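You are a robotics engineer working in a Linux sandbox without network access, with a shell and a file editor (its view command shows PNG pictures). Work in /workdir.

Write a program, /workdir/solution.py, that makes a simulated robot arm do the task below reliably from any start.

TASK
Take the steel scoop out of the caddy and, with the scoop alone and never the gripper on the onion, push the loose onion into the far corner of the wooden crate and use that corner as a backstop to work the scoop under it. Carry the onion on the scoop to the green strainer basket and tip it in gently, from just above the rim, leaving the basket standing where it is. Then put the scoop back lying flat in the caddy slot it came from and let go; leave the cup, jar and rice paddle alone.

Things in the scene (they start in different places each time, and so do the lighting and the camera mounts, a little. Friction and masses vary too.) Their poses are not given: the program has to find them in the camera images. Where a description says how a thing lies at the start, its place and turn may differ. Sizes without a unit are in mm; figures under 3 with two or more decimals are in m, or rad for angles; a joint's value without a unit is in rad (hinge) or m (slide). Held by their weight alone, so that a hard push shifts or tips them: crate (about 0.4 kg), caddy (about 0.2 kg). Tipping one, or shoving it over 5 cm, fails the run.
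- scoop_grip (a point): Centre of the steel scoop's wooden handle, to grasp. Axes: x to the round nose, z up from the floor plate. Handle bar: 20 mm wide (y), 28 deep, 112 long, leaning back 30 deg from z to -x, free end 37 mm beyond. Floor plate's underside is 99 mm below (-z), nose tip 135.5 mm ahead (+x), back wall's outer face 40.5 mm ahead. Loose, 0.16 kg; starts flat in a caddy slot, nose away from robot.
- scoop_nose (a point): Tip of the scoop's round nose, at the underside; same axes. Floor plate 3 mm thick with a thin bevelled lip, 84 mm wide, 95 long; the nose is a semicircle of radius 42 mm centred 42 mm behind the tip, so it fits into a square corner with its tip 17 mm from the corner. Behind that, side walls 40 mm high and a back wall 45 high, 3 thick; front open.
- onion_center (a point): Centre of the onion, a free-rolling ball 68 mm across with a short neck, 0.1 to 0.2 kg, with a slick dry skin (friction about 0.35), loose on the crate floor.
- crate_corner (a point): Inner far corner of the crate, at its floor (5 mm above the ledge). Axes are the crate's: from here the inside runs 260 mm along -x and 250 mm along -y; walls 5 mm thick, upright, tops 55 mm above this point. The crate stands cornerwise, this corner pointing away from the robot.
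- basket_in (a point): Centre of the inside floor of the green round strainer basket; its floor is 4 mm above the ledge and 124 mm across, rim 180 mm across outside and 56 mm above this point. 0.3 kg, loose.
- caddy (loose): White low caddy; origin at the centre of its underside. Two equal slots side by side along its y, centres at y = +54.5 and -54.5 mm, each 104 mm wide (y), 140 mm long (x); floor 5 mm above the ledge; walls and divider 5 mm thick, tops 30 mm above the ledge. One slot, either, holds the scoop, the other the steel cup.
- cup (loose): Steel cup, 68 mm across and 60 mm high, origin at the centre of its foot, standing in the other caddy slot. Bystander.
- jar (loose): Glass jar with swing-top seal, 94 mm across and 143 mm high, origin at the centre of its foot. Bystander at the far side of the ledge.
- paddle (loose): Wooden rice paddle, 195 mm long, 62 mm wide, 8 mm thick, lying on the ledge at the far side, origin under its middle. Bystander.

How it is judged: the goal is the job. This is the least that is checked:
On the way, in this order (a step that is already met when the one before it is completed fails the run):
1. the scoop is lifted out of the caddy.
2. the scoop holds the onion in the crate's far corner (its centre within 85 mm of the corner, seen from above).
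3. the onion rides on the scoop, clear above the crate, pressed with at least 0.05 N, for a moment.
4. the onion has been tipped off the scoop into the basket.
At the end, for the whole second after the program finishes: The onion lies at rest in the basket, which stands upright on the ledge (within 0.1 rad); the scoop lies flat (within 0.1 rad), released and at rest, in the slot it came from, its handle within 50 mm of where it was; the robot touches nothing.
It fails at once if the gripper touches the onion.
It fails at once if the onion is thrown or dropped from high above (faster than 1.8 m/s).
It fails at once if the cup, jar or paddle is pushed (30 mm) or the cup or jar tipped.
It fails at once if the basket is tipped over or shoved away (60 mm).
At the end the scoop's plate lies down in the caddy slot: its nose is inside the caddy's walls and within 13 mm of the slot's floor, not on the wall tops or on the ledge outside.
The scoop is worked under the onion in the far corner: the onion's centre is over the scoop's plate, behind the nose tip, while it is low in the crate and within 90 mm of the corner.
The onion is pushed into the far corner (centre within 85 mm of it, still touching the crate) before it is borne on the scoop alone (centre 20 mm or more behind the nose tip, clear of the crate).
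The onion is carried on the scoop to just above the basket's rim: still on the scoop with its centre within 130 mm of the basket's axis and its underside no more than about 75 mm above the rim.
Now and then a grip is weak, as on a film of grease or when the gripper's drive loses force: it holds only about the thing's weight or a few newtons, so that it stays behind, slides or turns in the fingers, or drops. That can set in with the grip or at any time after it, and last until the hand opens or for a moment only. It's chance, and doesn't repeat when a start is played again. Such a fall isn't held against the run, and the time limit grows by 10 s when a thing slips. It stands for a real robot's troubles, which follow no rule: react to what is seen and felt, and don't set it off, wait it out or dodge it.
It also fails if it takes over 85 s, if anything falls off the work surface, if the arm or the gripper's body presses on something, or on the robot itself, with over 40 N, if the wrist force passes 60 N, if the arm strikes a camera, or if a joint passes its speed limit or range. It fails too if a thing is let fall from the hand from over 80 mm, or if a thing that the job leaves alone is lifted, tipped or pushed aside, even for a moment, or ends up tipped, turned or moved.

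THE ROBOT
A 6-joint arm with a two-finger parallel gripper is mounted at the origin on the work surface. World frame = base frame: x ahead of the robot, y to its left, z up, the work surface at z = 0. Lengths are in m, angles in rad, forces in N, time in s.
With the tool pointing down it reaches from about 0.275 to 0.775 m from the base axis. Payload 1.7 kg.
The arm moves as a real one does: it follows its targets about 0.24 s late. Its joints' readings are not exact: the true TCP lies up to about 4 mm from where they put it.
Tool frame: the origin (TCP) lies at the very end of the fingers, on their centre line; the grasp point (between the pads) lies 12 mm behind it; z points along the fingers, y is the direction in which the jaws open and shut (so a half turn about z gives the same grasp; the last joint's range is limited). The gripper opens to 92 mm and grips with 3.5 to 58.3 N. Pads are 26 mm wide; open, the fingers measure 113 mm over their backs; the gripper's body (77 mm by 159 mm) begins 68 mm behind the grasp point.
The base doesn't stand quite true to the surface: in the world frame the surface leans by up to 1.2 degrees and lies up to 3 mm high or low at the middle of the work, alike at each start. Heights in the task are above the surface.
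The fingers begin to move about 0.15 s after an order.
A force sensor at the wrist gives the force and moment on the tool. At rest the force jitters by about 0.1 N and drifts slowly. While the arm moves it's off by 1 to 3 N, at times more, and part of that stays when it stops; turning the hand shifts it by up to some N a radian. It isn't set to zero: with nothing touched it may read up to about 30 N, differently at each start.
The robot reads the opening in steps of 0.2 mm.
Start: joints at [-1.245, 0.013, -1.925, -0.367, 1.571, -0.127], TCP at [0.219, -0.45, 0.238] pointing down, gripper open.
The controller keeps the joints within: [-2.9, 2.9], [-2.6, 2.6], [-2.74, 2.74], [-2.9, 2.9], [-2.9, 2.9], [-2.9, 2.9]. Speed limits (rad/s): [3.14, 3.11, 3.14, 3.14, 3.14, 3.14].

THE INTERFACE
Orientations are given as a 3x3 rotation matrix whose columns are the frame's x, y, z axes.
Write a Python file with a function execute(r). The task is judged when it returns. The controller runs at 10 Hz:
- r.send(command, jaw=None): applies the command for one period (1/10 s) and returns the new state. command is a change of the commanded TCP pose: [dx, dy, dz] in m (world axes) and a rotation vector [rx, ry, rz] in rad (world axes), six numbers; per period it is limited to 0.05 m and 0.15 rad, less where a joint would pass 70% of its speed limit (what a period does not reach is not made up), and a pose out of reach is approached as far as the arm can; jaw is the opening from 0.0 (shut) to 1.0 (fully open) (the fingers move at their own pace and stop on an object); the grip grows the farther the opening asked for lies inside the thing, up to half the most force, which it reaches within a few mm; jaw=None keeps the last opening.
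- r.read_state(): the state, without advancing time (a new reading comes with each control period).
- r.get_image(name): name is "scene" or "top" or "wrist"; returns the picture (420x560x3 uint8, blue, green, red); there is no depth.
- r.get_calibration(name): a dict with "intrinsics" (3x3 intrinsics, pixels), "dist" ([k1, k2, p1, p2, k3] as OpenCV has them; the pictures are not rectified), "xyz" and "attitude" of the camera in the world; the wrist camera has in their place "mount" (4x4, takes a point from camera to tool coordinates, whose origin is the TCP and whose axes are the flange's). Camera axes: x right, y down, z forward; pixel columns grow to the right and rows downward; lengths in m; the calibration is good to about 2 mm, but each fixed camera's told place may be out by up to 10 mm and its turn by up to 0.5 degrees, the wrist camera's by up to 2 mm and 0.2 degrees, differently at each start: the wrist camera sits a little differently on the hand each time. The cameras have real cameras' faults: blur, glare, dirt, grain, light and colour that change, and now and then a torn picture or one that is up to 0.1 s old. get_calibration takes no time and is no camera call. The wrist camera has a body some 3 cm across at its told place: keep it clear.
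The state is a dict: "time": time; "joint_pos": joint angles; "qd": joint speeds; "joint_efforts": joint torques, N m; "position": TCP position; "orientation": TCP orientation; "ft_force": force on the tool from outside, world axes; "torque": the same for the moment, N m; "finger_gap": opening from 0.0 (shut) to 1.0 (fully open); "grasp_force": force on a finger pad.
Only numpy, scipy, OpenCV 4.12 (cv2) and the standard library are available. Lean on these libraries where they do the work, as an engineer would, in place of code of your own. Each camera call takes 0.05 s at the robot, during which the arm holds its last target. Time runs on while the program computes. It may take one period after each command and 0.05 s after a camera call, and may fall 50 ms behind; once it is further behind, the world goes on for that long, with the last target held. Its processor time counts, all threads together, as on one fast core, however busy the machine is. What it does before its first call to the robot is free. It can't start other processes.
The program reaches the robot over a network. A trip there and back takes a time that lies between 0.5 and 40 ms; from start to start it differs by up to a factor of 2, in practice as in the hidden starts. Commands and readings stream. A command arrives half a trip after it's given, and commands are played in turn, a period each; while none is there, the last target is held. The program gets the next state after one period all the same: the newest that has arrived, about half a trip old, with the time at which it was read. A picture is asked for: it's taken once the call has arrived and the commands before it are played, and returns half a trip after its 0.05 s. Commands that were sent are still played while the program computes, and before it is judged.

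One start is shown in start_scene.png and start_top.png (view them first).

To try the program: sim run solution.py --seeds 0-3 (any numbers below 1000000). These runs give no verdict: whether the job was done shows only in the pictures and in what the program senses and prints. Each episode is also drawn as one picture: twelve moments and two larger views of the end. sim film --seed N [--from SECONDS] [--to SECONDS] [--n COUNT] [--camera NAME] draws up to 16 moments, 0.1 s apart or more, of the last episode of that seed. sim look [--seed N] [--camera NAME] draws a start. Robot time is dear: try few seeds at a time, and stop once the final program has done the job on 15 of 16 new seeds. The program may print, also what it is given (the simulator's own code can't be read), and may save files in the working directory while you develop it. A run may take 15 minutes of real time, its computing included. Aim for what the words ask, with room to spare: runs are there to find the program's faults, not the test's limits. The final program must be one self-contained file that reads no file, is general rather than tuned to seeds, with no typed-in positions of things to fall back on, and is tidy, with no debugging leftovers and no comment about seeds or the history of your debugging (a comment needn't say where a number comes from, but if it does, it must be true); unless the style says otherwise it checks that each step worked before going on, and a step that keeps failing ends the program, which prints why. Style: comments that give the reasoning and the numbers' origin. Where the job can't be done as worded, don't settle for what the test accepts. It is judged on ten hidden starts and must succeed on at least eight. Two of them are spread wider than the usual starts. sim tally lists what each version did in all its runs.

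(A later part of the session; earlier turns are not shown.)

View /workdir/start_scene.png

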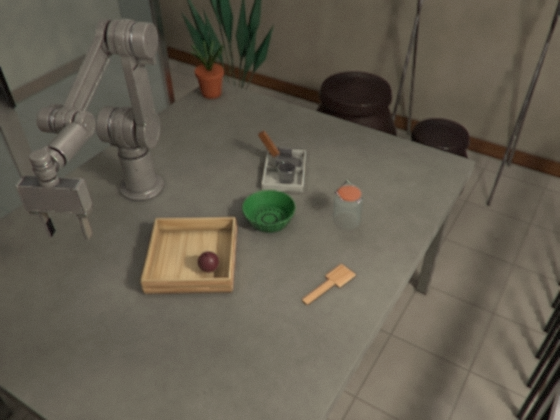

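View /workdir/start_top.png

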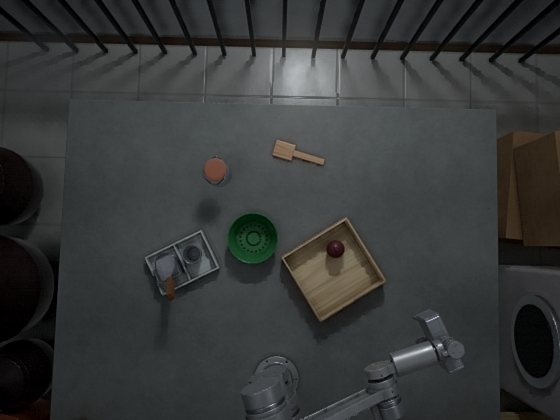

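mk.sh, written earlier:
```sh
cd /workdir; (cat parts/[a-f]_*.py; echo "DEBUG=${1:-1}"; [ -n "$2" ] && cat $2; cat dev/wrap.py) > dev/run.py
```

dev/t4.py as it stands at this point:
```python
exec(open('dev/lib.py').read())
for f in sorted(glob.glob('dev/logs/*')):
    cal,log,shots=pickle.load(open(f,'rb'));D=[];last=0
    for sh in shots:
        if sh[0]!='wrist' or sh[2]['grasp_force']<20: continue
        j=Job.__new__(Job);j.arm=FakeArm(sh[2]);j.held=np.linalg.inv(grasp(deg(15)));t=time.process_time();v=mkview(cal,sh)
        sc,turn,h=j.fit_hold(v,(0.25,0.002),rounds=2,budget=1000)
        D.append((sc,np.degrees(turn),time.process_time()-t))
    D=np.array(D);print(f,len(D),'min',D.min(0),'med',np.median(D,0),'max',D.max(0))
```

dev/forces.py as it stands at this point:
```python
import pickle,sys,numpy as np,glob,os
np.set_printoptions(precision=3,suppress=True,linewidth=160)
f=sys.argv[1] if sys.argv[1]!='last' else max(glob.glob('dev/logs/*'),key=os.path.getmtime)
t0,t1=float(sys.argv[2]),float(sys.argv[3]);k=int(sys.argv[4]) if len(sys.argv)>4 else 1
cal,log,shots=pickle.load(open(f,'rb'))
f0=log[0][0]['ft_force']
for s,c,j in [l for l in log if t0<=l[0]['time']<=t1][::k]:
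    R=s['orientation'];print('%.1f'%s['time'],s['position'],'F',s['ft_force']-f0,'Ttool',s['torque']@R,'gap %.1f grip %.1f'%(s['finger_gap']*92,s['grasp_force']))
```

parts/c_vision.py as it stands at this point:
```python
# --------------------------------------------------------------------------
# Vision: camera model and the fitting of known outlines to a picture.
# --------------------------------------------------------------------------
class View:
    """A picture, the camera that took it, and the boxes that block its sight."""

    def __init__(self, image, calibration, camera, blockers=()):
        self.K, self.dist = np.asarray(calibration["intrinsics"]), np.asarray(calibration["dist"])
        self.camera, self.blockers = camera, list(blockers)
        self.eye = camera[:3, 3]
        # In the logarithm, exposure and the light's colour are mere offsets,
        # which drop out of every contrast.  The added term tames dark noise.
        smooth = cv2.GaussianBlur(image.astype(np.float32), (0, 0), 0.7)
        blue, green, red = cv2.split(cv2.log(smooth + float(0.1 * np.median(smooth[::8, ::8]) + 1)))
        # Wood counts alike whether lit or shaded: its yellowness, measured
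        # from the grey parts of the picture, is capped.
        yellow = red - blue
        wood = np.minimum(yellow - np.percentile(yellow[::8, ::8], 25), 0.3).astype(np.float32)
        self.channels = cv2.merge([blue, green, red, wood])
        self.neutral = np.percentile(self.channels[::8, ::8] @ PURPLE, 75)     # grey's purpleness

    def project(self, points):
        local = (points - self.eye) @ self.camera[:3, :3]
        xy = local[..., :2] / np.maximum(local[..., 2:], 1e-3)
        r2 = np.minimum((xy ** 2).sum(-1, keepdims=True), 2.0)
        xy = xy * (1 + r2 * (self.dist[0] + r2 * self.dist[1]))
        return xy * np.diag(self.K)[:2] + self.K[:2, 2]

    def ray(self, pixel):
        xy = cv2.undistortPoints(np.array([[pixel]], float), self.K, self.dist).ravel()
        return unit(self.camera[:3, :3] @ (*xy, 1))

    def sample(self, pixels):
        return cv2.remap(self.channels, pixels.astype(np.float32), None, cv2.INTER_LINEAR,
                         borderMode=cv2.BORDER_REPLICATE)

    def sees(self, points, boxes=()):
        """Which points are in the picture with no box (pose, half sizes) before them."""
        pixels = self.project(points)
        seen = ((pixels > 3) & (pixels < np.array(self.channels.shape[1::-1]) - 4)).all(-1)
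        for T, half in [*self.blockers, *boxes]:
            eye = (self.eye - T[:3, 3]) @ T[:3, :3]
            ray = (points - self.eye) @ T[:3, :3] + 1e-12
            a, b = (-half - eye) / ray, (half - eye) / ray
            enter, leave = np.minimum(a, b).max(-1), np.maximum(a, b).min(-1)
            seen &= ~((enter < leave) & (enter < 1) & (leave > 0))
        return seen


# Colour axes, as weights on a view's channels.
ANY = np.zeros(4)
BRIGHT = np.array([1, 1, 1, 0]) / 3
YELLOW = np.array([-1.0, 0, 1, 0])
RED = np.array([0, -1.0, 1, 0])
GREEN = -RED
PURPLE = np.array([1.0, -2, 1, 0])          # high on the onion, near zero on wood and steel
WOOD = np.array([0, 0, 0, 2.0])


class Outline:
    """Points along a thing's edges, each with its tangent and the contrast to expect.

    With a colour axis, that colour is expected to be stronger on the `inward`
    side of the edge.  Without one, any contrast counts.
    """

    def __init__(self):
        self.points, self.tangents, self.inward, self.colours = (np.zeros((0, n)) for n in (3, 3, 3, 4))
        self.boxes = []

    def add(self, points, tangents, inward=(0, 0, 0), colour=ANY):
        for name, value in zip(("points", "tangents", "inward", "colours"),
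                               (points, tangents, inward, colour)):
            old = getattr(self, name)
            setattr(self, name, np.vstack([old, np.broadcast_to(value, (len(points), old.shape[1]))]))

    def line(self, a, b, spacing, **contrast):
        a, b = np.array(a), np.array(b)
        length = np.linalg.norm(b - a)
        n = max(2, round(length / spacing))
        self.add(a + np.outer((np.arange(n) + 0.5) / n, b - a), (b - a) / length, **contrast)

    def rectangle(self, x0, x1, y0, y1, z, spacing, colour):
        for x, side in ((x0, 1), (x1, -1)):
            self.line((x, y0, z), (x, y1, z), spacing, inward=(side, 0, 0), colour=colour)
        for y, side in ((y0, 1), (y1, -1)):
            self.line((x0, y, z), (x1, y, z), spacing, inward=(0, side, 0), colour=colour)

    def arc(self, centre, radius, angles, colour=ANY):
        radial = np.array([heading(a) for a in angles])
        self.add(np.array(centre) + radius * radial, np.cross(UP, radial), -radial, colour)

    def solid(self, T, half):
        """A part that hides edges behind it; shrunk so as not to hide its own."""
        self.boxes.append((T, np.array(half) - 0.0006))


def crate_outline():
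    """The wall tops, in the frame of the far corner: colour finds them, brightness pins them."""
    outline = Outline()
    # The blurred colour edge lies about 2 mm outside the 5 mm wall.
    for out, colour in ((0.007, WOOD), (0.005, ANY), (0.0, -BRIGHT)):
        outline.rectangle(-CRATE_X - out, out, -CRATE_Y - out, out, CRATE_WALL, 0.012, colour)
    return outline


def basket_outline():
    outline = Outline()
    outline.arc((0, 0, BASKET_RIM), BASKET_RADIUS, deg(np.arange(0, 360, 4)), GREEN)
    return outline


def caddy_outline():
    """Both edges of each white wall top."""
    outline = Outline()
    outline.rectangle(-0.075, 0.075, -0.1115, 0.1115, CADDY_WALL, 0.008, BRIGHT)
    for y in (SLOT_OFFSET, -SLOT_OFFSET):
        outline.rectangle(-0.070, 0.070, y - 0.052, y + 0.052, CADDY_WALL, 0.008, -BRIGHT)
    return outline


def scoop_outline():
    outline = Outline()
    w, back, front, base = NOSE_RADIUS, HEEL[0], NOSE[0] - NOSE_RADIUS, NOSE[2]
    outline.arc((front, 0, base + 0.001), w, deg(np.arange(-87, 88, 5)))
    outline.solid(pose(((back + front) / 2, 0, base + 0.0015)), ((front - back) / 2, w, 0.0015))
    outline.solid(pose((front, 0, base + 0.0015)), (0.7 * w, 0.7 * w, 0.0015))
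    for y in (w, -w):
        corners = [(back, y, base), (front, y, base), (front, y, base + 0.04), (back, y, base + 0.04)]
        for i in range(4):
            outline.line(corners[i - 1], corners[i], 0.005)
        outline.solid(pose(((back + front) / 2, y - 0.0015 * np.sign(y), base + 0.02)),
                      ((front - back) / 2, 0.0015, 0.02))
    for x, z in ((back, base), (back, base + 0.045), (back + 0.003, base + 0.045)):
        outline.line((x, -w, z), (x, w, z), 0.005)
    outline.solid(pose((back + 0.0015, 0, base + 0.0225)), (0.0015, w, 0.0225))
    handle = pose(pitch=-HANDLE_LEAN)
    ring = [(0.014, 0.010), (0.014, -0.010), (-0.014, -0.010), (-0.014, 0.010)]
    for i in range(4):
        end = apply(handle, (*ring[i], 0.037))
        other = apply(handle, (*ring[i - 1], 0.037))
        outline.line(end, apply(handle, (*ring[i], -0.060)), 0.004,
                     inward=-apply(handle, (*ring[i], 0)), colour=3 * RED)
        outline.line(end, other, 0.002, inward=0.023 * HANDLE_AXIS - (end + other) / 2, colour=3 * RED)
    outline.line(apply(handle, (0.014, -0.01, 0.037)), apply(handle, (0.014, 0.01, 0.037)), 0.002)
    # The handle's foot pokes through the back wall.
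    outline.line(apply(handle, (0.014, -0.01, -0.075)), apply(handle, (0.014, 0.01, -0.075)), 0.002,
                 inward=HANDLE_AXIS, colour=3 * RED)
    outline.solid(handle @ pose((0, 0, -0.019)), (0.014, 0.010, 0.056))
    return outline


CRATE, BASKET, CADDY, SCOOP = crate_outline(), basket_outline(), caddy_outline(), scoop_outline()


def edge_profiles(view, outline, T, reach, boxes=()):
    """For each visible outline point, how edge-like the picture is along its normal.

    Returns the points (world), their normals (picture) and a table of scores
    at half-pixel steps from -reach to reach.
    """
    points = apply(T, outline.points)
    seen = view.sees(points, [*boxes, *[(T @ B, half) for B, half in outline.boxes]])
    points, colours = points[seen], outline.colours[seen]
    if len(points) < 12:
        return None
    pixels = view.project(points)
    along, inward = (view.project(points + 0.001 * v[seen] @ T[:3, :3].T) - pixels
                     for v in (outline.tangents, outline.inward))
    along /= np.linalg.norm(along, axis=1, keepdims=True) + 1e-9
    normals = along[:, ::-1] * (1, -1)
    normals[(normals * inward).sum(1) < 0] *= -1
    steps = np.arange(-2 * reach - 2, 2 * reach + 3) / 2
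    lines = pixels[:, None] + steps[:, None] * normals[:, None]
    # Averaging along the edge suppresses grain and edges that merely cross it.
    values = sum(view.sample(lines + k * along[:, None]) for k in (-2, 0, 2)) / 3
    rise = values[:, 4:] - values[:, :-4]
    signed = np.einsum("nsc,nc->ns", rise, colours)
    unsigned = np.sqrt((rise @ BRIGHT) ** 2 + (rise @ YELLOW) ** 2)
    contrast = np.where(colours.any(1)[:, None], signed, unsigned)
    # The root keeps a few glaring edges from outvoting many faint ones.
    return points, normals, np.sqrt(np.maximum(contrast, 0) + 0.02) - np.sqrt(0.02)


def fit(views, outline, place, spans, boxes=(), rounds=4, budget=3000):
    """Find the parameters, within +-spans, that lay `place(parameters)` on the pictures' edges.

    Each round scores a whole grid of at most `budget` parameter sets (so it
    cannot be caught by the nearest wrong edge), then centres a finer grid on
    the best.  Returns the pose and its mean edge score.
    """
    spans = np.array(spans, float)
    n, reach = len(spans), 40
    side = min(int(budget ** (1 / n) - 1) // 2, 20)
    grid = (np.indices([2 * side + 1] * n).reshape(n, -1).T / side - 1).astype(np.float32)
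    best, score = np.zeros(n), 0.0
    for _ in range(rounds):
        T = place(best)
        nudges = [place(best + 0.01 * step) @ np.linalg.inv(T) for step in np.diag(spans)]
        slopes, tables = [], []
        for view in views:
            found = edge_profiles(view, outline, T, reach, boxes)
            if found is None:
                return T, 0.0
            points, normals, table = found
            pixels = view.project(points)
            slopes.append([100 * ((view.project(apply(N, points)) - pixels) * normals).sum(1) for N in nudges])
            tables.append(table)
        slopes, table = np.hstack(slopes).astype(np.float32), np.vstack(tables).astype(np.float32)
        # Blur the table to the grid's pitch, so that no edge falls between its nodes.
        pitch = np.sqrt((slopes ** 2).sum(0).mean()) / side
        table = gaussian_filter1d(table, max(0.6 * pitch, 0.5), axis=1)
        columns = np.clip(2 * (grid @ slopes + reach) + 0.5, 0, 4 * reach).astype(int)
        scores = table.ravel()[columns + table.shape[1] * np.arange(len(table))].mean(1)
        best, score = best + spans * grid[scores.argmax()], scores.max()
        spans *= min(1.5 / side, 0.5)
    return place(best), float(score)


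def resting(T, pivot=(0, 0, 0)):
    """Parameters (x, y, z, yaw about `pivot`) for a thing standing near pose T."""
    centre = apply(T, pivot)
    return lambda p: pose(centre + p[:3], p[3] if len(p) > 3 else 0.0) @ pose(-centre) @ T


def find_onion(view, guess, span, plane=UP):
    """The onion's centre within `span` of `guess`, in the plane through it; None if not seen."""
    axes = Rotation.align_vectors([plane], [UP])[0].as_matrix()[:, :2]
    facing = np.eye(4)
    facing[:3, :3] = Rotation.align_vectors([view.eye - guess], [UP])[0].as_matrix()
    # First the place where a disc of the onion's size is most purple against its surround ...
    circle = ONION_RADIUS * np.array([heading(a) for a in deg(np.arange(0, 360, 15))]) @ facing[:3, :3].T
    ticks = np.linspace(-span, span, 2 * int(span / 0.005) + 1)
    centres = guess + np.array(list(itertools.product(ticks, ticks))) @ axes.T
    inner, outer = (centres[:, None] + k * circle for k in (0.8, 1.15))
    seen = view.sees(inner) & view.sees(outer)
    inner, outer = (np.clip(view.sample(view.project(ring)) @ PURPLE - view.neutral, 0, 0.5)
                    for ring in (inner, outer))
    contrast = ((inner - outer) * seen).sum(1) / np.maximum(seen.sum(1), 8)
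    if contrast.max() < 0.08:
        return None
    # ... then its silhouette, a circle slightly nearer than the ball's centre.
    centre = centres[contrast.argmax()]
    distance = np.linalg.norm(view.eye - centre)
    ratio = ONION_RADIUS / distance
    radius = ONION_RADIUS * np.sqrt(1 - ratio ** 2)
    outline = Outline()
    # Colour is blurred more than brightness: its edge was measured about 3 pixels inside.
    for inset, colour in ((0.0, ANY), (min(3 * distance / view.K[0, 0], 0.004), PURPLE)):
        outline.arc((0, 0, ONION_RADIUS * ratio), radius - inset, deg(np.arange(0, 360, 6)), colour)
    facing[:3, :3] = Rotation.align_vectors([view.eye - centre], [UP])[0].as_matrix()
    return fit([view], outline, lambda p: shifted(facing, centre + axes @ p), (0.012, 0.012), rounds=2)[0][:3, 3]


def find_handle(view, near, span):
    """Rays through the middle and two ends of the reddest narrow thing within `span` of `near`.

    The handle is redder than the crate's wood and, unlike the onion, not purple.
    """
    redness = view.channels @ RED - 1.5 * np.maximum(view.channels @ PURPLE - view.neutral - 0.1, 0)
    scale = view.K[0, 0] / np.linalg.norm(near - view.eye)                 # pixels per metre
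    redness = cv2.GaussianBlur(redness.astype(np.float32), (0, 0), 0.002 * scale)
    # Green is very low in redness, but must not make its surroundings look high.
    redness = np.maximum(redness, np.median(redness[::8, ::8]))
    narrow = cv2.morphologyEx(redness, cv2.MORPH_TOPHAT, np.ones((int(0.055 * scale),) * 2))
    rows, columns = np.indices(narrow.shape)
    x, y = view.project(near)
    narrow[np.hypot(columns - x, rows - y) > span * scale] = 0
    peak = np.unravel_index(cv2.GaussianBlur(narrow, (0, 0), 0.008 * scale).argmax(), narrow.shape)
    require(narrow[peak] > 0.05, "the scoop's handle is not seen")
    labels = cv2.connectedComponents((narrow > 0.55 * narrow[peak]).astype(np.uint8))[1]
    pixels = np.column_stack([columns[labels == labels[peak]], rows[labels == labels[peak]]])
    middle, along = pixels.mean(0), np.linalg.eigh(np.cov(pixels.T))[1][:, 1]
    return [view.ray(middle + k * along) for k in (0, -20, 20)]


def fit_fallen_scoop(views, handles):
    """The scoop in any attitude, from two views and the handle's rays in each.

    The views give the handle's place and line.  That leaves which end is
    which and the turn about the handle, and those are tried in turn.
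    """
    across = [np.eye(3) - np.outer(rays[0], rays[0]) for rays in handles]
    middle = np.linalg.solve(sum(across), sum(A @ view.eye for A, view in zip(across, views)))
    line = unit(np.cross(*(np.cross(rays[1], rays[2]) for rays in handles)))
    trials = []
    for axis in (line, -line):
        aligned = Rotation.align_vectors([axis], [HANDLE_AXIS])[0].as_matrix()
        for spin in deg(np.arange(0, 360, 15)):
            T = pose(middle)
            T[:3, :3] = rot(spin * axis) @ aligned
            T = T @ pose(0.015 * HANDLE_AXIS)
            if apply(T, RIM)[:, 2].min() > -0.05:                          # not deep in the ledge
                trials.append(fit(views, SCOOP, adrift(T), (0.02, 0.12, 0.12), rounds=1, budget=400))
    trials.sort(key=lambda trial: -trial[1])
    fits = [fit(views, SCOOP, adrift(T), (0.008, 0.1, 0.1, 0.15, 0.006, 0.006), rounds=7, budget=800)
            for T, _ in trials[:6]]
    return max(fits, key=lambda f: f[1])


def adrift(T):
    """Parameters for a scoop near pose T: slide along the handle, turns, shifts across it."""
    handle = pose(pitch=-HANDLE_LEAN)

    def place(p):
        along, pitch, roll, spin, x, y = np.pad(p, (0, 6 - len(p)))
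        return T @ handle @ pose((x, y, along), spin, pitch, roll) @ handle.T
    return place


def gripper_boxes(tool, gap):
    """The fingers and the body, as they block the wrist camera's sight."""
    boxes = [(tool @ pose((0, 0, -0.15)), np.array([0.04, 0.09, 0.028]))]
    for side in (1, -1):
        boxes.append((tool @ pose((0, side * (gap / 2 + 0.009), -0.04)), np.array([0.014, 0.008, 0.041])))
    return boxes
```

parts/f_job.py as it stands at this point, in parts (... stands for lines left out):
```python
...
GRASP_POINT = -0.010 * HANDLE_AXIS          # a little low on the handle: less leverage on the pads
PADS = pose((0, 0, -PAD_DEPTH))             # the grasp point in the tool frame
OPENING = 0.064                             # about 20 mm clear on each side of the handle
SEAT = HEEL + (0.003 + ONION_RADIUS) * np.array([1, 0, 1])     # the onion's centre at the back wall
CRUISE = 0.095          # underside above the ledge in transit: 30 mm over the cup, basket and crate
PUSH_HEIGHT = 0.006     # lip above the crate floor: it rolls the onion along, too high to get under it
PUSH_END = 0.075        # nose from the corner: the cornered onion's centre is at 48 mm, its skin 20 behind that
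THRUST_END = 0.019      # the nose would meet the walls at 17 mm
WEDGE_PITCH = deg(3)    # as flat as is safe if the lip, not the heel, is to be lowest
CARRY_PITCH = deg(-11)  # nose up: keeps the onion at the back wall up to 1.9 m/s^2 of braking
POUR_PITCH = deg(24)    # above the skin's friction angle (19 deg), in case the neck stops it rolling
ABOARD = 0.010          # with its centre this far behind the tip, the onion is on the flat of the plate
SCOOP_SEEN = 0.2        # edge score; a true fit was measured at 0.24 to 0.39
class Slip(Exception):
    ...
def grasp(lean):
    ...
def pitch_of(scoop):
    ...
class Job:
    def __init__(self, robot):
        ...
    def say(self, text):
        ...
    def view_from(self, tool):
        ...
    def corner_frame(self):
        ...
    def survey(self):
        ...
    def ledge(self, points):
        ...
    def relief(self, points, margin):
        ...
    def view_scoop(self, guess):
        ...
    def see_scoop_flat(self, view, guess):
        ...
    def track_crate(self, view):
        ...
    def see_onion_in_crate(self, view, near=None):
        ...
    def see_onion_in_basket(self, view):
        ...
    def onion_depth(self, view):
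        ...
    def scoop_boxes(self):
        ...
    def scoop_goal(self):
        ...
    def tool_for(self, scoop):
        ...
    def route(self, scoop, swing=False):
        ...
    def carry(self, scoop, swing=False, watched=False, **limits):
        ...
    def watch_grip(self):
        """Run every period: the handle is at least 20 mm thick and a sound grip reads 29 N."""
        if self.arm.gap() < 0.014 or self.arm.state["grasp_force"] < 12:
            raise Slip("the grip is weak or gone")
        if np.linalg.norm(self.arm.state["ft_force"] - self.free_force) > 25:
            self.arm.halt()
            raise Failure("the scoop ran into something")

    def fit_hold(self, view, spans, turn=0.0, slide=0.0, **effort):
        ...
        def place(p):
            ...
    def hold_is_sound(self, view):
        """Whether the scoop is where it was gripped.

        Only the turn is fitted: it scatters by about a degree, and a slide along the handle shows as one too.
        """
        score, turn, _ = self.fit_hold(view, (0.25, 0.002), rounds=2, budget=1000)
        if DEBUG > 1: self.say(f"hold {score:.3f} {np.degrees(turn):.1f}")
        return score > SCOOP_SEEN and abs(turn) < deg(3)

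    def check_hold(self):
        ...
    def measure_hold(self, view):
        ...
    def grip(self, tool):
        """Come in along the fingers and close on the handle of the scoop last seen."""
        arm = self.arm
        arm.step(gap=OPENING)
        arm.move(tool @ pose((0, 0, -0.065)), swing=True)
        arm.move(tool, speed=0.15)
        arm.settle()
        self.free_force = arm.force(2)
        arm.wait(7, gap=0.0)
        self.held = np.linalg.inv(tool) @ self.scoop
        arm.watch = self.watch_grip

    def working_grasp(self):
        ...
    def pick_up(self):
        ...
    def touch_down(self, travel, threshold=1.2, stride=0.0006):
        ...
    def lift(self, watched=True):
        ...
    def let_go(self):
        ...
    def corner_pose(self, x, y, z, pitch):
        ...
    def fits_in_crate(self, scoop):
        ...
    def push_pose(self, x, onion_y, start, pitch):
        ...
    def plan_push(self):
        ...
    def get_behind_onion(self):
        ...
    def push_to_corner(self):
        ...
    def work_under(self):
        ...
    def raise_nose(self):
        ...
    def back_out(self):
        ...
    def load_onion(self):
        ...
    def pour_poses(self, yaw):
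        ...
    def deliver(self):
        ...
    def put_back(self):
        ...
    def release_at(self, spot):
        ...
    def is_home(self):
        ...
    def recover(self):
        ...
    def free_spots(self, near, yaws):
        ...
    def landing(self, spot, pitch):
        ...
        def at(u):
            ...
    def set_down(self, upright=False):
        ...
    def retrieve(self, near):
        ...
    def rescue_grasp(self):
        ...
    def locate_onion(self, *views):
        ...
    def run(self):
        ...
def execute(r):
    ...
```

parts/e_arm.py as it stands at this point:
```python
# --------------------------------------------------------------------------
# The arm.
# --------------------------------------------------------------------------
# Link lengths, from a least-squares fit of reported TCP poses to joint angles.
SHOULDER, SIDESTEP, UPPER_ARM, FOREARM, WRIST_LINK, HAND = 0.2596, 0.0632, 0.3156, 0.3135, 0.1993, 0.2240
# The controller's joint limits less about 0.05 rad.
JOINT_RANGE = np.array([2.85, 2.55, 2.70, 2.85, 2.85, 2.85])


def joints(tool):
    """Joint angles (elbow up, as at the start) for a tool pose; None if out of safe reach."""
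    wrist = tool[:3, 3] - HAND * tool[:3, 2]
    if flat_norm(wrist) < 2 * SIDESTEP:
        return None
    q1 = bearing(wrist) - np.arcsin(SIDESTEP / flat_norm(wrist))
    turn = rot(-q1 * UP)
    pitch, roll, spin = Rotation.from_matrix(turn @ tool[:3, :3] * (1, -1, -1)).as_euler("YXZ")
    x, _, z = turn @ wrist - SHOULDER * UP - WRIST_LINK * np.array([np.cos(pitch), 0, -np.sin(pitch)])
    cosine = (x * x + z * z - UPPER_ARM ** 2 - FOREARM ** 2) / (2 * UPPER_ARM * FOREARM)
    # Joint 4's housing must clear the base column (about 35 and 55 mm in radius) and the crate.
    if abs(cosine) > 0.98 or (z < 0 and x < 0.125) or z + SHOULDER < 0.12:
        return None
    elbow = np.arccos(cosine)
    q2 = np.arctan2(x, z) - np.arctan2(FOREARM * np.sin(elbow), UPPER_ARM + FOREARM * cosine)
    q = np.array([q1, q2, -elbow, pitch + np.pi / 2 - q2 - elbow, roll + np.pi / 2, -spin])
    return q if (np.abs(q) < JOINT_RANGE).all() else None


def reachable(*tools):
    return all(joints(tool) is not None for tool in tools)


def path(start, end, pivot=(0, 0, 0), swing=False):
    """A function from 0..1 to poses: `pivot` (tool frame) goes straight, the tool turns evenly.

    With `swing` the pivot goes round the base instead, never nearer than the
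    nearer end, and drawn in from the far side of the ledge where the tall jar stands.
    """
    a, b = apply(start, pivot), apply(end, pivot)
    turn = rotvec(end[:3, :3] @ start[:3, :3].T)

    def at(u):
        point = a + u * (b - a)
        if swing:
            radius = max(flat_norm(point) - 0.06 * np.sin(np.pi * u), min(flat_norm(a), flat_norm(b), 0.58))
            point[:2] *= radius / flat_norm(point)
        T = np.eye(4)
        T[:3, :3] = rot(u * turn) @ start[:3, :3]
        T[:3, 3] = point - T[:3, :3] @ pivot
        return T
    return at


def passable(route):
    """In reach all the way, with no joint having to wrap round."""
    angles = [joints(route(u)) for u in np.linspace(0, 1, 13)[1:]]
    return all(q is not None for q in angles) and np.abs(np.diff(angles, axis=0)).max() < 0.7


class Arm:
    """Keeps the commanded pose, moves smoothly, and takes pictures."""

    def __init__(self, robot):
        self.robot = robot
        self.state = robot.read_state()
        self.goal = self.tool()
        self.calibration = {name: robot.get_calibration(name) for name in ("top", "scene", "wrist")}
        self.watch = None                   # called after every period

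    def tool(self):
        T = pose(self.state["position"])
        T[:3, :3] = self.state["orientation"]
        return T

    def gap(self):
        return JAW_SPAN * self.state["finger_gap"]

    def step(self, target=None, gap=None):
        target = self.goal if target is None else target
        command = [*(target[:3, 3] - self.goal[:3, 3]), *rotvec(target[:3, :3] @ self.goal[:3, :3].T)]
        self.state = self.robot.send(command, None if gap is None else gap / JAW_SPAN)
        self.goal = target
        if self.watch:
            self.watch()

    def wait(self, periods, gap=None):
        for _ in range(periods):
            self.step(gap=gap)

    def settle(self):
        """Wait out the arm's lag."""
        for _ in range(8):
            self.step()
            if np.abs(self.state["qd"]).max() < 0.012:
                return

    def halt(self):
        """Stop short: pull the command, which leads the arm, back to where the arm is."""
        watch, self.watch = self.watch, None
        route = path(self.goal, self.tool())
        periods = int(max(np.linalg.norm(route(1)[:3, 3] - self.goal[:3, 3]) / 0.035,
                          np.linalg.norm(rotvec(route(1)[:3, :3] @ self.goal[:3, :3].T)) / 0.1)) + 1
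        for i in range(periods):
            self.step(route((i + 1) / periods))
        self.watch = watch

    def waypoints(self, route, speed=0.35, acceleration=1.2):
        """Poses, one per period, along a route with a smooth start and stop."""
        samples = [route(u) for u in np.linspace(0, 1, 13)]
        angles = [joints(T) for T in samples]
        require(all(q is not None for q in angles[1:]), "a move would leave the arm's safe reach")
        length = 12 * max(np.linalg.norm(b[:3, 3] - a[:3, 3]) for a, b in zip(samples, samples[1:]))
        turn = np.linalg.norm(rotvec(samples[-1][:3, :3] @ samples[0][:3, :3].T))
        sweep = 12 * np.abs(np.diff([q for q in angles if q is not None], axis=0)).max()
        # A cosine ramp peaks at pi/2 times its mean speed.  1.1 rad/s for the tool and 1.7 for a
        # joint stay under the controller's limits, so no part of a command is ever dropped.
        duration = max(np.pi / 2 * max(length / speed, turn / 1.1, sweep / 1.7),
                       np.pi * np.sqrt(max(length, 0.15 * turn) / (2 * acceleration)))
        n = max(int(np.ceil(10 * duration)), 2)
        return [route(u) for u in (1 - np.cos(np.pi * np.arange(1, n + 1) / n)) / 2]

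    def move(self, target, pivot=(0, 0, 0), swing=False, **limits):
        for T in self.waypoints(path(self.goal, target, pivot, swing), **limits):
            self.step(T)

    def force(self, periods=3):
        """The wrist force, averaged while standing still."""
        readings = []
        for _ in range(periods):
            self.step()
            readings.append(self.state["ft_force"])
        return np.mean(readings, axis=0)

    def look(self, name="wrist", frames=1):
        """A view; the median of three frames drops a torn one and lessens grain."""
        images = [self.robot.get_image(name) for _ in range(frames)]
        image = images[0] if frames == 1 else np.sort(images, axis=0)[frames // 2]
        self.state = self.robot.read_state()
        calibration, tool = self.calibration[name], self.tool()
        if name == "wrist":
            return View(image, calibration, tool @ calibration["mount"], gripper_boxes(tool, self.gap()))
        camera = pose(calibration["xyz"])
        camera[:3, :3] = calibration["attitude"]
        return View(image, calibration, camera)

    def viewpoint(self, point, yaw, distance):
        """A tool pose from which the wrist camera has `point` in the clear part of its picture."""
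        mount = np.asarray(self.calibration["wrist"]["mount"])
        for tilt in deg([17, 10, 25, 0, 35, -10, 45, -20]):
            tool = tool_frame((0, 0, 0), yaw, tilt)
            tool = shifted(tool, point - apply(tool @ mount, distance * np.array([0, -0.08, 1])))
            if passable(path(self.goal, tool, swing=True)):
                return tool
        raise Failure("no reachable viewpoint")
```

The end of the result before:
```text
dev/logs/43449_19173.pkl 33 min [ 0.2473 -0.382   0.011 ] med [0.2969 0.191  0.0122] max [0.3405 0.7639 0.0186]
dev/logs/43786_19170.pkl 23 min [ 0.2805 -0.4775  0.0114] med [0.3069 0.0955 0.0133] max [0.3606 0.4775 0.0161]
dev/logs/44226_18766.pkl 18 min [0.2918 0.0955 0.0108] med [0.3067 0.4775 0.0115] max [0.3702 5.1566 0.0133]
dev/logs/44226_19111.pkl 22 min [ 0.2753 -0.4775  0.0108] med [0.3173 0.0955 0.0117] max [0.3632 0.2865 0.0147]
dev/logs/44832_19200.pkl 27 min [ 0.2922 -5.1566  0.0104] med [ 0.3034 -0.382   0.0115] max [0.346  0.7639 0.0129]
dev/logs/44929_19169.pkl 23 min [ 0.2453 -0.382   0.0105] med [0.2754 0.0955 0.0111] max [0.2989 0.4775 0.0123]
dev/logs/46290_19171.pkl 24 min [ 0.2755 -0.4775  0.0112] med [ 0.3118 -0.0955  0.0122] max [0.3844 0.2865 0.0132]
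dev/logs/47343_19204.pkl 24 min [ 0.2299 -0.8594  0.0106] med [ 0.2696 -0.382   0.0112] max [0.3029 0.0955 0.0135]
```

```bash
cd /workdir; cat > dev/t5.py <<'E'
exec(open('dev/lib.py').read())
ims=[];M=[]
for f in sorted(glob.glob('dev/logs/*')):
    cal,log,shots=pickle.load(open(f,'rb'))
    for sh in shots:
        if sh[0]!='wrist' or sh[2]['grasp_force']<20: continue
        j=Job.__new__(Job);j.arm=FakeArm(sh[2]);j.held=np.linalg.inv(grasp(deg(15)));v=mkview(cal,sh)
        sc,turn,h=j.fit_hold(v,(0.25,0.002),rounds=2,budget=1000)
        near=j.fit_hold(v,(0.025,0.002),rounds=2,budget=200)[0]
        far=max(j.fit_hold(v,(0.07,0.002),t,rounds=2,budget=400)[0] for t in (-.13,.13,.27))
        M.append(near/far)
        if near<far*1.03: print(f,sh[2]['time'],sc,np.degrees(turn),near,far);ims.append(overlay(sh[1],v,j.arm.tool()@h)[60:760,370:730])
print(np.percentile(M,[5,10,25,50]));tile(ims[:12],6)
E
OMP_NUM_THREADS=1 python3 dev/t5.py
```

View /workdir/dev/m.png

```text
dev/logs/44226_18766.pkl 31.7 0.3109504282474518 5.15662023301704 0.22170870006084442 0.31096330285072327
dev/logs/44226_18766.pkl 32.075 0.30521026253700256 5.061127272853721 0.21983516216278076 0.30596792697906494
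dev/logs/44226_18766.pkl 33.9417 0.3701857626438141 4.679155464216981 0.22955508530139923 0.37051355838775635
dev/logs/44226_18766.pkl 37.0083 0.33053573966026306 5.061127272853726 0.23741558194160461 0.3330084979534149
dev/logs/44226_18766.pkl 40.175 0.29672685265541077 5.061127272853727 0.21843889355659485 0.2986639440059662
dev/logs/44226_18766.pkl 40.7417 0.2917879819869995 5.0611272728537235 0.21936514973640442 0.29183632135391235
dev/logs/44226_18766.pkl 44.5083 0.305590957403183 4.679155464216984 0.24200473725795746 0.30508244037628174
dev/logs/44832_19200.pkl 25.575 0.29990333318710327 -5.156620318394404 0.30480504035949707 0.30005693435668945
dev/logs/44832_19200.pkl 25.6417 0.3008815050125122 -5.1566203183944 0.3062853515148163 0.30065637826919556
dev/logs/44832_19200.pkl 26.2667 0.30342450737953186 -5.156620318394404 0.30803537368774414 0.3034219443798065
dev/logs/44832_19200.pkl 26.7 0.30267009139060974 -5.156620318394403 0.30936139822006226 0.30277520418167114
dev/logs/44832_19200.pkl 27.5667 0.30380862951278687 -5.156620318394404 0.30810973048210144 0.30394384264945984
dev/logs/44832_19200.pkl 28.4333 0.30411607027053833 -5.156620318394403 0.3083495795726776 0.30414754152297974
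[1.0156 1.1057 1.224  1.3207]
```

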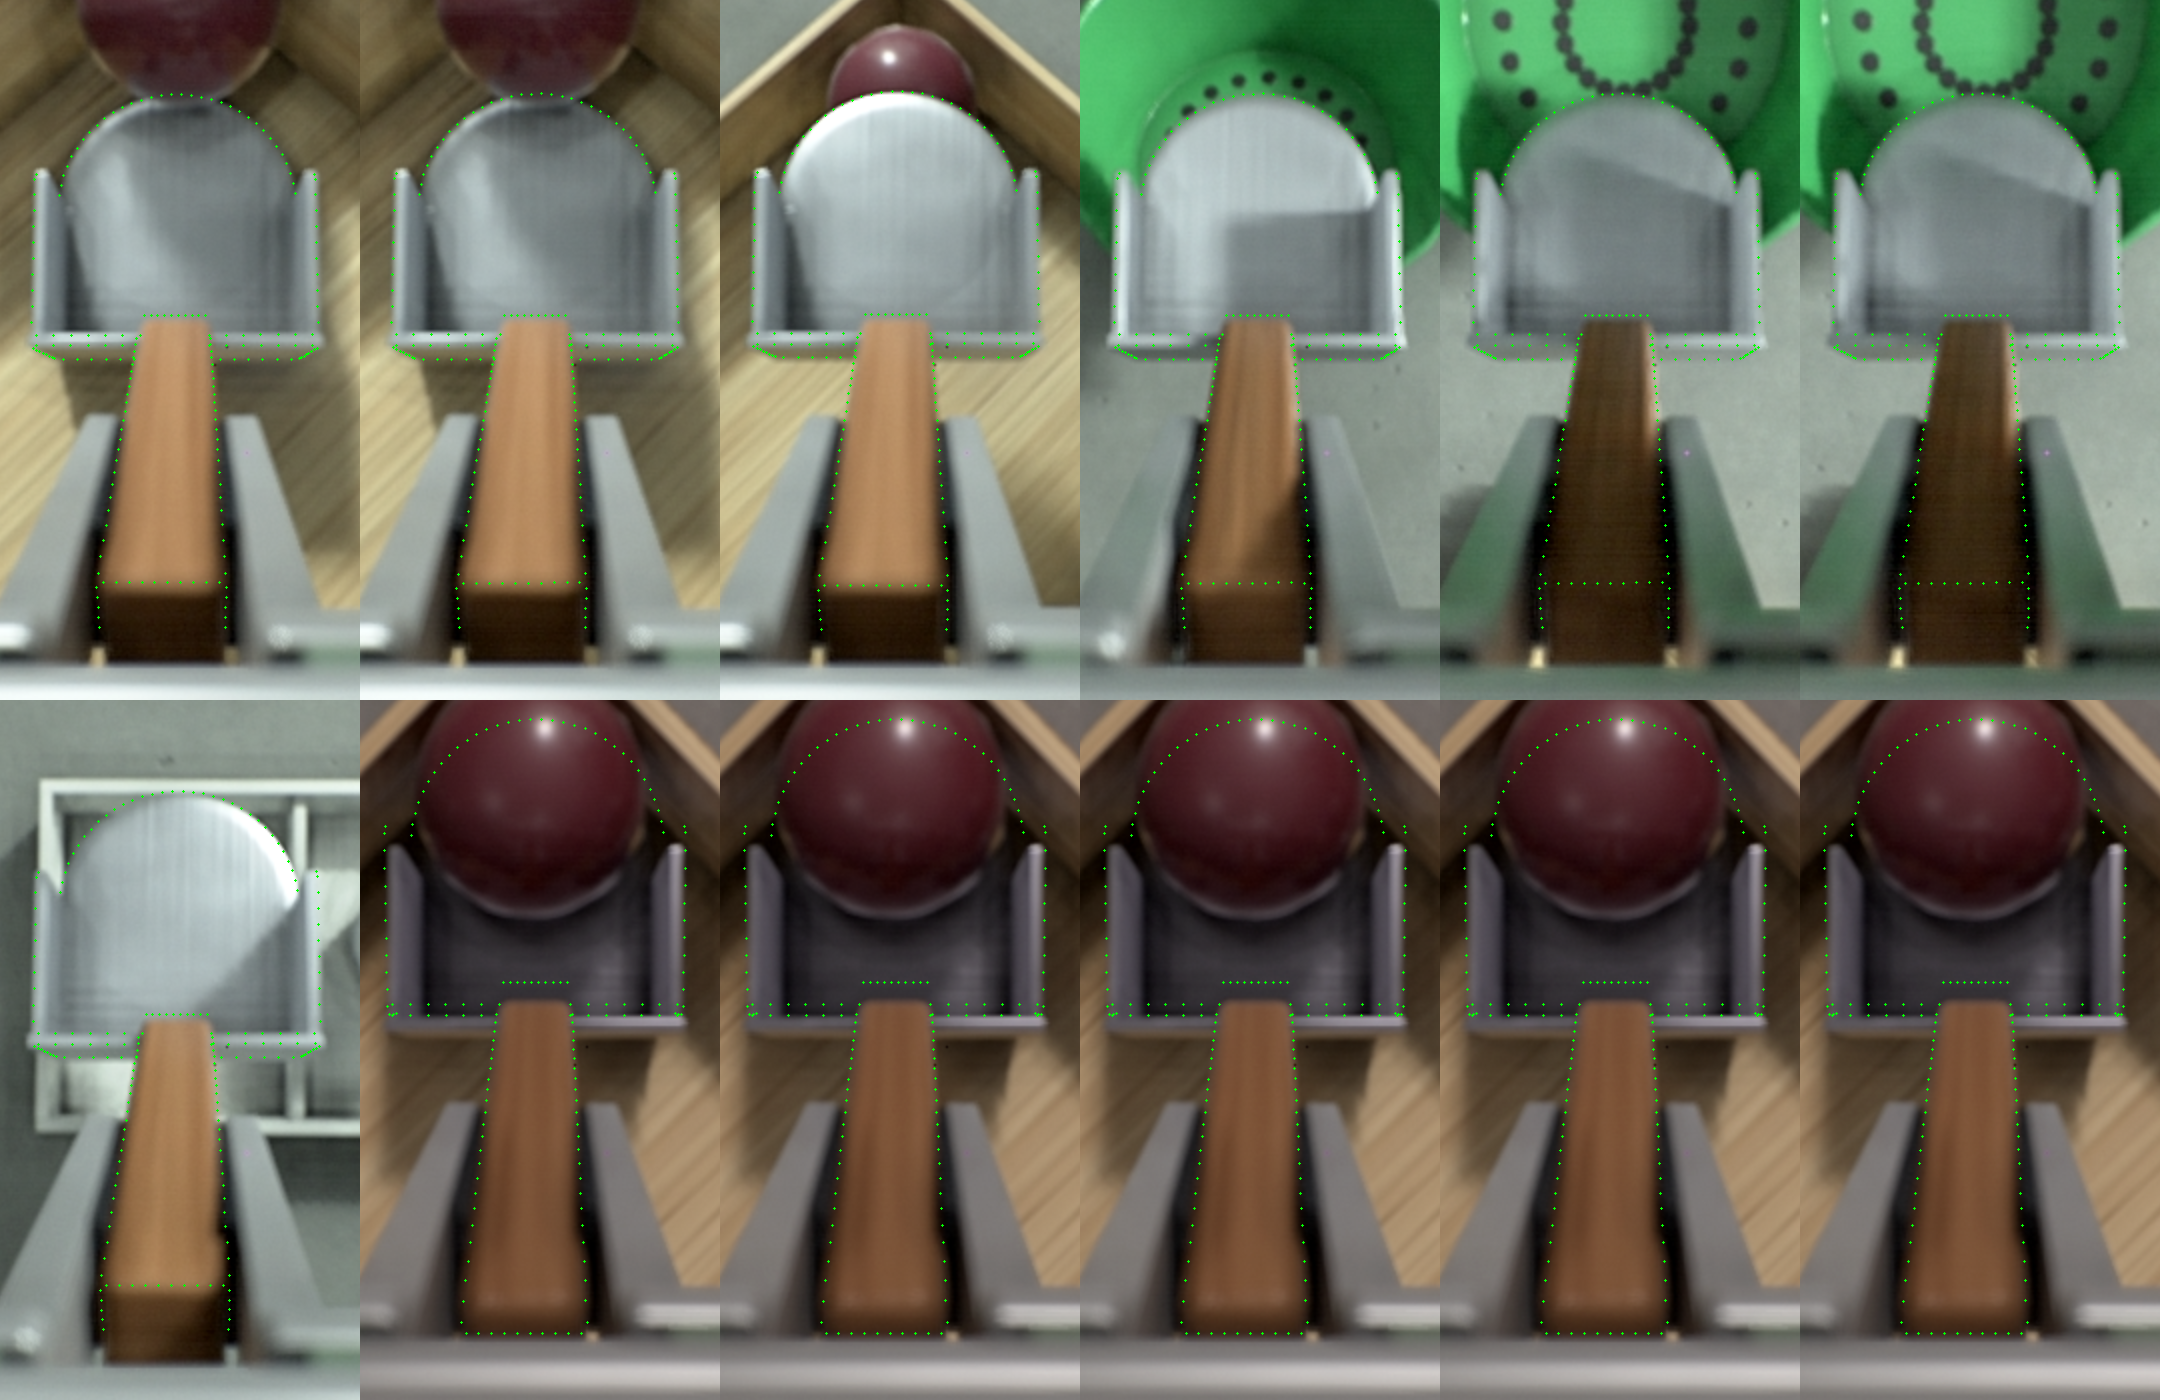

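```bash
cd /workdir; python3 - <<'E'
p='parts/c_vision.py'; s=open(p).read()
s=s.replace("outline.line(apply(handle, (0.014, -0.01, -0.075)), apply(handle, (0.014, 0.01, -0.075)), 0.002,","outline.line(apply(handle, (0.013, -0.009, -0.074)), apply(handle, (0.013, 0.009, -0.074)), 0.001,")
open(p,'w').write(s)
p='parts/f_job.py'; s=open(p).read()
s=s.replace('''        return score > SCOOP_SEEN and abs(turn) < deg(3)
''','''        if abs(turn) > deg(3):
            # With the nose hidden by the onion a wrong edge can tie; a real turn wins by a quarter or more.
            unmoved = self.fit_hold(view, (0.025, 0.002), rounds=2, budget=200)[0]
            return unmoved > max(SCOOP_SEEN, score / 1.12)
        return score > SCOOP_SEEN
''')
open(p,'w').write(s)
E
OMP_NUM_THREADS=1 python3 dev/t5.py
cat > dev/hook.py <<'E'
# development only: emulate a slip by overriding the jaw command. spec: trigger text, delay (periods), gap, periods (None = until opened)
import json as _js
_SPEC=_js.load(open('/workdir/dev/spec.json')); _st=dict(armed=None,n=0,done=False,last=1.0)
_say=Job.say
def _say2(self,t):
    _say(self,t)
    if _SPEC['on'] in t and _st['armed'] is None: _st['armed']=len(self.arm.robot.log)+_SPEC['delay']
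Job.say=_say2
def _HOOK(p,jaw):
    if jaw is not None: _st['last']=jaw
    if _st['done'] or _st['armed'] is None or len(p.log)<_st['armed']: return jaw
    if _st['n']==0: print('HOOK at',p.log[-1][0]['time'])
    _st['n']+=1
    if _st['last']>0.3 or _st['n']>_SPEC['periods']:
        _st['done']=True; return _st['last']
    return _SPEC['gap']/0.092
E
sh dev/mk.sh 1 dev/hook.py; echo '{"on":"holding","delay":20,"gap":0.0199,"periods":1000}' > dev/spec.json; sed -i 's/grasp_force"\] < 12/grasp_force"] < -1/' dev/run.py; sim run dev/run.py --seeds 7
```

```text
dev/logs/44226_18766.pkl 31.7 0.3067370355129242 5.156620318394403 0.23320035636425018 0.31059831380844116
dev/logs/44226_18766.pkl 32.075 0.3036039173603058 4.870141405887951 0.23126578330993652 0.30533960461616516
dev/logs/44226_18766.pkl 33.9417 0.3751158118247986 4.583662493381498 0.2408261001110077 0.37460342049598694
dev/logs/44226_18766.pkl 37.0083 0.3338741064071655 4.965634376723433 0.24936045706272125 0.33254408836364746
dev/logs/44226_18766.pkl 40.175 0.3056439459323883 4.965634376723434 0.22986462712287903 0.30150213837623596
dev/logs/44226_18766.pkl 40.7417 0.2970329821109772 4.965634376723432 0.23039963841438293 0.2954796552658081
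dev/logs/44226_18766.pkl 44.5083 0.3072022795677185 4.679155464216984 0.25452691316604614 0.3066602051258087
dev/logs/44832_19200.pkl 12.675 0.31087565422058105 -4.679155464216983 0.2967284023761749 0.29041752219200134
dev/logs/44832_19200.pkl 13.5417 0.2922871708869934 -0.3819718833419307 0.2918432354927063 0.28386685252189636
dev/logs/44832_19200.pkl 25.575 0.3185051679611206 -5.156620318394404 0.30760160088539124 0.318656325340271
dev/logs/44832_19200.pkl 25.6417 0.3195648193359375 -5.1566203183944 0.31012043356895447 0.31932583451271057
dev/logs/44832_19200.pkl 26.2667 0.32178640365600586 -5.156620318394404 0.30941638350486755 0.32178953289985657
dev/logs/44832_19200.pkl 26.7 0.321142315864563 -5.156620318394403 0.3114079236984253 0.3212478756904602
dev/logs/44832_19200.pkl 27.5667 0.32236233353614807 -5.156620318394404 0.3101503849029541 0.3225005865097046
dev/logs/44832_19200.pkl 28.4333 0.32300400733947754 -5.156620318394403 0.3108246326446533 0.3230368494987488
dev/logs/44929_19169.pkl 22.275 0.25362512469291687 -3.9152118042548216 0.25784194469451904 0.254303902387619
[0.9642 1.0411 1.1654 1.2928]
seed 7: ran (27.21 s, 1.36 s of it while the program computed)
  peaks (forces smoothed over 0.04 s; joint_speed as a share of its limit): {'wrist_N': 11.01, 'joint_speed': 0.35}
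  printed:
      8.3 s  scoop [0.3303 0.385  0.0984] 0.297
      8.3 s  found the crate, onion, basket and scoop
     12.7 s  holding the scoop
    HOOK at 14.9083
     15.6 s  the scoop has moved in the fingers
     16.4 s  measure 0.342 10.7 [-0.0005 -0.0008 -0.0019]
     16.9 s  set down at [0.3706 0.0755 0.0955] low False pitch 19
     22.9 s  touch -0.0081 4.73
     25.7 s  scoop [0.3727 0.0752 0.0956] 0.291
     25.9 s  stopping: a move would leave the arm's safe reach
    log /workdir/dev/logs/43255_19572.pkl
seed 7 drawn, picture: /workdir/pics/film_14_7.png
1 run
```

```bash
cd /workdir; python3 - <<'E'
p='parts/c_vision.py'; s=open(p).read()
s=s.replace("(0.013, -0.009, -0.074)), apply(handle, (0.013, 0.009, -0.074))","(0.0137, -0.009, -0.0747)), apply(handle, (0.0137, 0.009, -0.0747))")
open(p,'w').write(s)
p='parts/e_arm.py'; s=open(p).read()
s=s.replace('''# The controller's joint limits less about 0.05 rad.
JOINT_RANGE = np.array([2.85, 2.55, 2.70, 2.85, 2.85, 2.85])''','''JOINT_RANGE = np.array([2.9, 2.6, 2.74, 2.9, 2.9, 2.9])''')
s=s.replace('''def joints(tool):
    """Joint angles (elbow up, as at the start) for a tool pose; None if out of safe reach."""''','''def joints(tool, spare=0.06):
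    """Joint angles (elbow up, as at the start) for a tool pose; None if out of safe reach.

    Plans keep `spare` radians from the limits, so that the moves between planned poses have room.
    """''')
s=s.replace("(z < 0 and x < 0.125) or z + SHOULDER < 0.12","(z < 0 and x < 0.115 + spare * UPPER_ARM) or z + SHOULDER < 0.11")
s=s.replace("abs(cosine) > 0.98","abs(cosine) > np.cos(0.1 + 2 * spare)")
s=s.replace("< JOINT_RANGE).all()","< JOINT_RANGE - spare).all()")
s=s.replace("angles = [joints(T) for T in samples]","angles = [joints(T, spare=0.0) for T in samples]")
s=s.replace("angles = [joints(route(u)) for u in","angles = [joints(route(u), spare=0.02) for u in")
s=s.replace("    return all(q is not None for q in angles) and np.abs(np.diff(angles, axis=0)).max() < 0.7","    return (reachable(route(1)) and all(q is not None for q in angles)\n            and np.abs(np.diff(angles, axis=0)).max() < 0.7)")
open(p,'w').write(s)
p='parts/f_job.py'; s=open(p).read()
s=s.replace("arm.move(tool @ pose((0, 0, -0.065)), swing=True)","arm.move(tool @ pose((0, 0, -0.065)), swing=flat_norm(tool[:3, 3] - arm.goal[:3, 3]) > 0.15)")
open(p,'w').write(s)
E
OMP_NUM_THREADS=1 python3 dev/t5.py | tail -5
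sh dev/mk.sh 1 dev/hook.py; echo '{"on":"holding","delay":12,"gap":0.0215,"periods":3}' > dev/spec.json; sim run dev/run.py --seeds 7;  echo '{"on":"holding","delay":22,"gap":0.0215,"periods":3}' > dev/spec.json; sim run dev/run.py --seeds 8
```

```text
dev/logs/44226_18766.pkl 37.0083 0.33617037534713745 5.061127272853726 0.2296842336654663 0.33842572569847107
dev/logs/44226_18766.pkl 40.175 0.2987547814846039 5.061127272853727 0.20970816910266876 0.3009941875934601
dev/logs/44226_18766.pkl 40.7417 0.2940426766872406 5.0611272728537235 0.21059554815292358 0.2944953739643097
dev/logs/44226_18766.pkl 44.5083 0.30879005789756775 4.7746483496751 0.23274695873260498 0.3101758360862732
[1.087  1.1795 1.2874 1.3702]
seed 7: ran (69.56 s, 2.8 s of it while the program computed)
  peaks (forces smoothed over 0.04 s; joint_speed as a share of its limit): {'wrist_N': 19.74, 'joint_speed': 0.5}
  printed:
      8.4 s  scoop [0.3303 0.385  0.0984] 0.302
      8.4 s  found the crate, onion, basket and scoop
     12.2 s  holding the scoop
    HOOK at 13.5167
     13.8 s  the grip is weak or gone
     19.4 s  fallen 0.338
    [[ 0.2692 -0.8534 -0.4464  0.2575]
     [ 0.4438  0.5213 -0.7289  0.2246]
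     [ 0.8547 -0.0018  0.519   0.0114]
     [ 0.      0.      0.      1.    ]]
     19.4 s  crate shift [0. 0. 0.] 0.000
     19.4 s  in basket None
     19.4 s  in basket None
     20.5 s  in basket None
     20.5 s  the scoop has fallen over; standing it up
     25.9 s  set down at [0.2675 0.2413 0.0939] low False pitch 0
     33.0 s  touch -0.0098 20.48
     37.5 s  scoop [0.2711 0.2405 0.095 ] 0.318
     41.1 s  holding the scoop
     41.1 s  in basket None
     41.5 s  in basket None
     45.7 s  crate shift [ 0.0013 -0.0002  0.    ] 0.338
     51.6 s  touch -0.0081 4.63
     51.6 s  cornered [-0.0452  0.0018  0.034 ]
     52.7 s  crate shift [ 0.0021 -0.0003  0.    ] 0.360
     52.7 s  onion depth 0.0288 0.0002
     54.1 s  onion depth 0.0513 0.0004
     54.1 s  the onion is on the scoop
     55.1 s  onion depth 0.0541 -0.0001
     59.3 s  in basket [0.0281 0.0138 0.034 ]
     59.3 s  the onion is in the basket
     65.4 s  touch -0.0071 5.67
     68.2 s  scoop [0.3234 0.3827 0.0963] 0.312
     68.2 s  the scoop is back in its slot
    log /workdir/dev/logs/43255_19654.pkl
seed 7 drawn, picture: /workdir/pics/film_15_7.png
1 run
seed 8: ran (23.02 s, 1.8 s of it while the program computed)
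  peaks (forces smoothed over 0.04 s; joint_speed as a share of its limit): {'wrist_N': 2.55, 'joint_speed': 0.35}
  printed:
      8.3 s  scoop [0.3284 0.3696 0.0989] 0.307
      8.3 s  found the crate, onion, basket and scoop
     12.1 s  holding the scoop
    HOOK at 14.5833
     14.8 s  the grip is weak or gone
     20.9 s  fallen 0.291
    [[ 0.1516 -0.9234 -0.3527  0.326 ]
     [ 0.4632  0.3815 -0.7999 -0.0991]
     [ 0.8732 -0.0421  0.4855  0.013 ]
     [ 0.      0.      0.      1.    ]]
     20.9 s  crate shift [-0.0054  0.0256  0.    ] 0.281
     20.9 s  in basket None
     20.9 s  in basket None
     20.9 s  the scoop has fallen over; standing it up
     20.9 s  stopping: the fallen scoop cannot be gripped
    log /workdir/dev/logs/46780_19674.pkl
seed 8 drawn, picture: /workdir/pics/film_16_8.png
1 run
```

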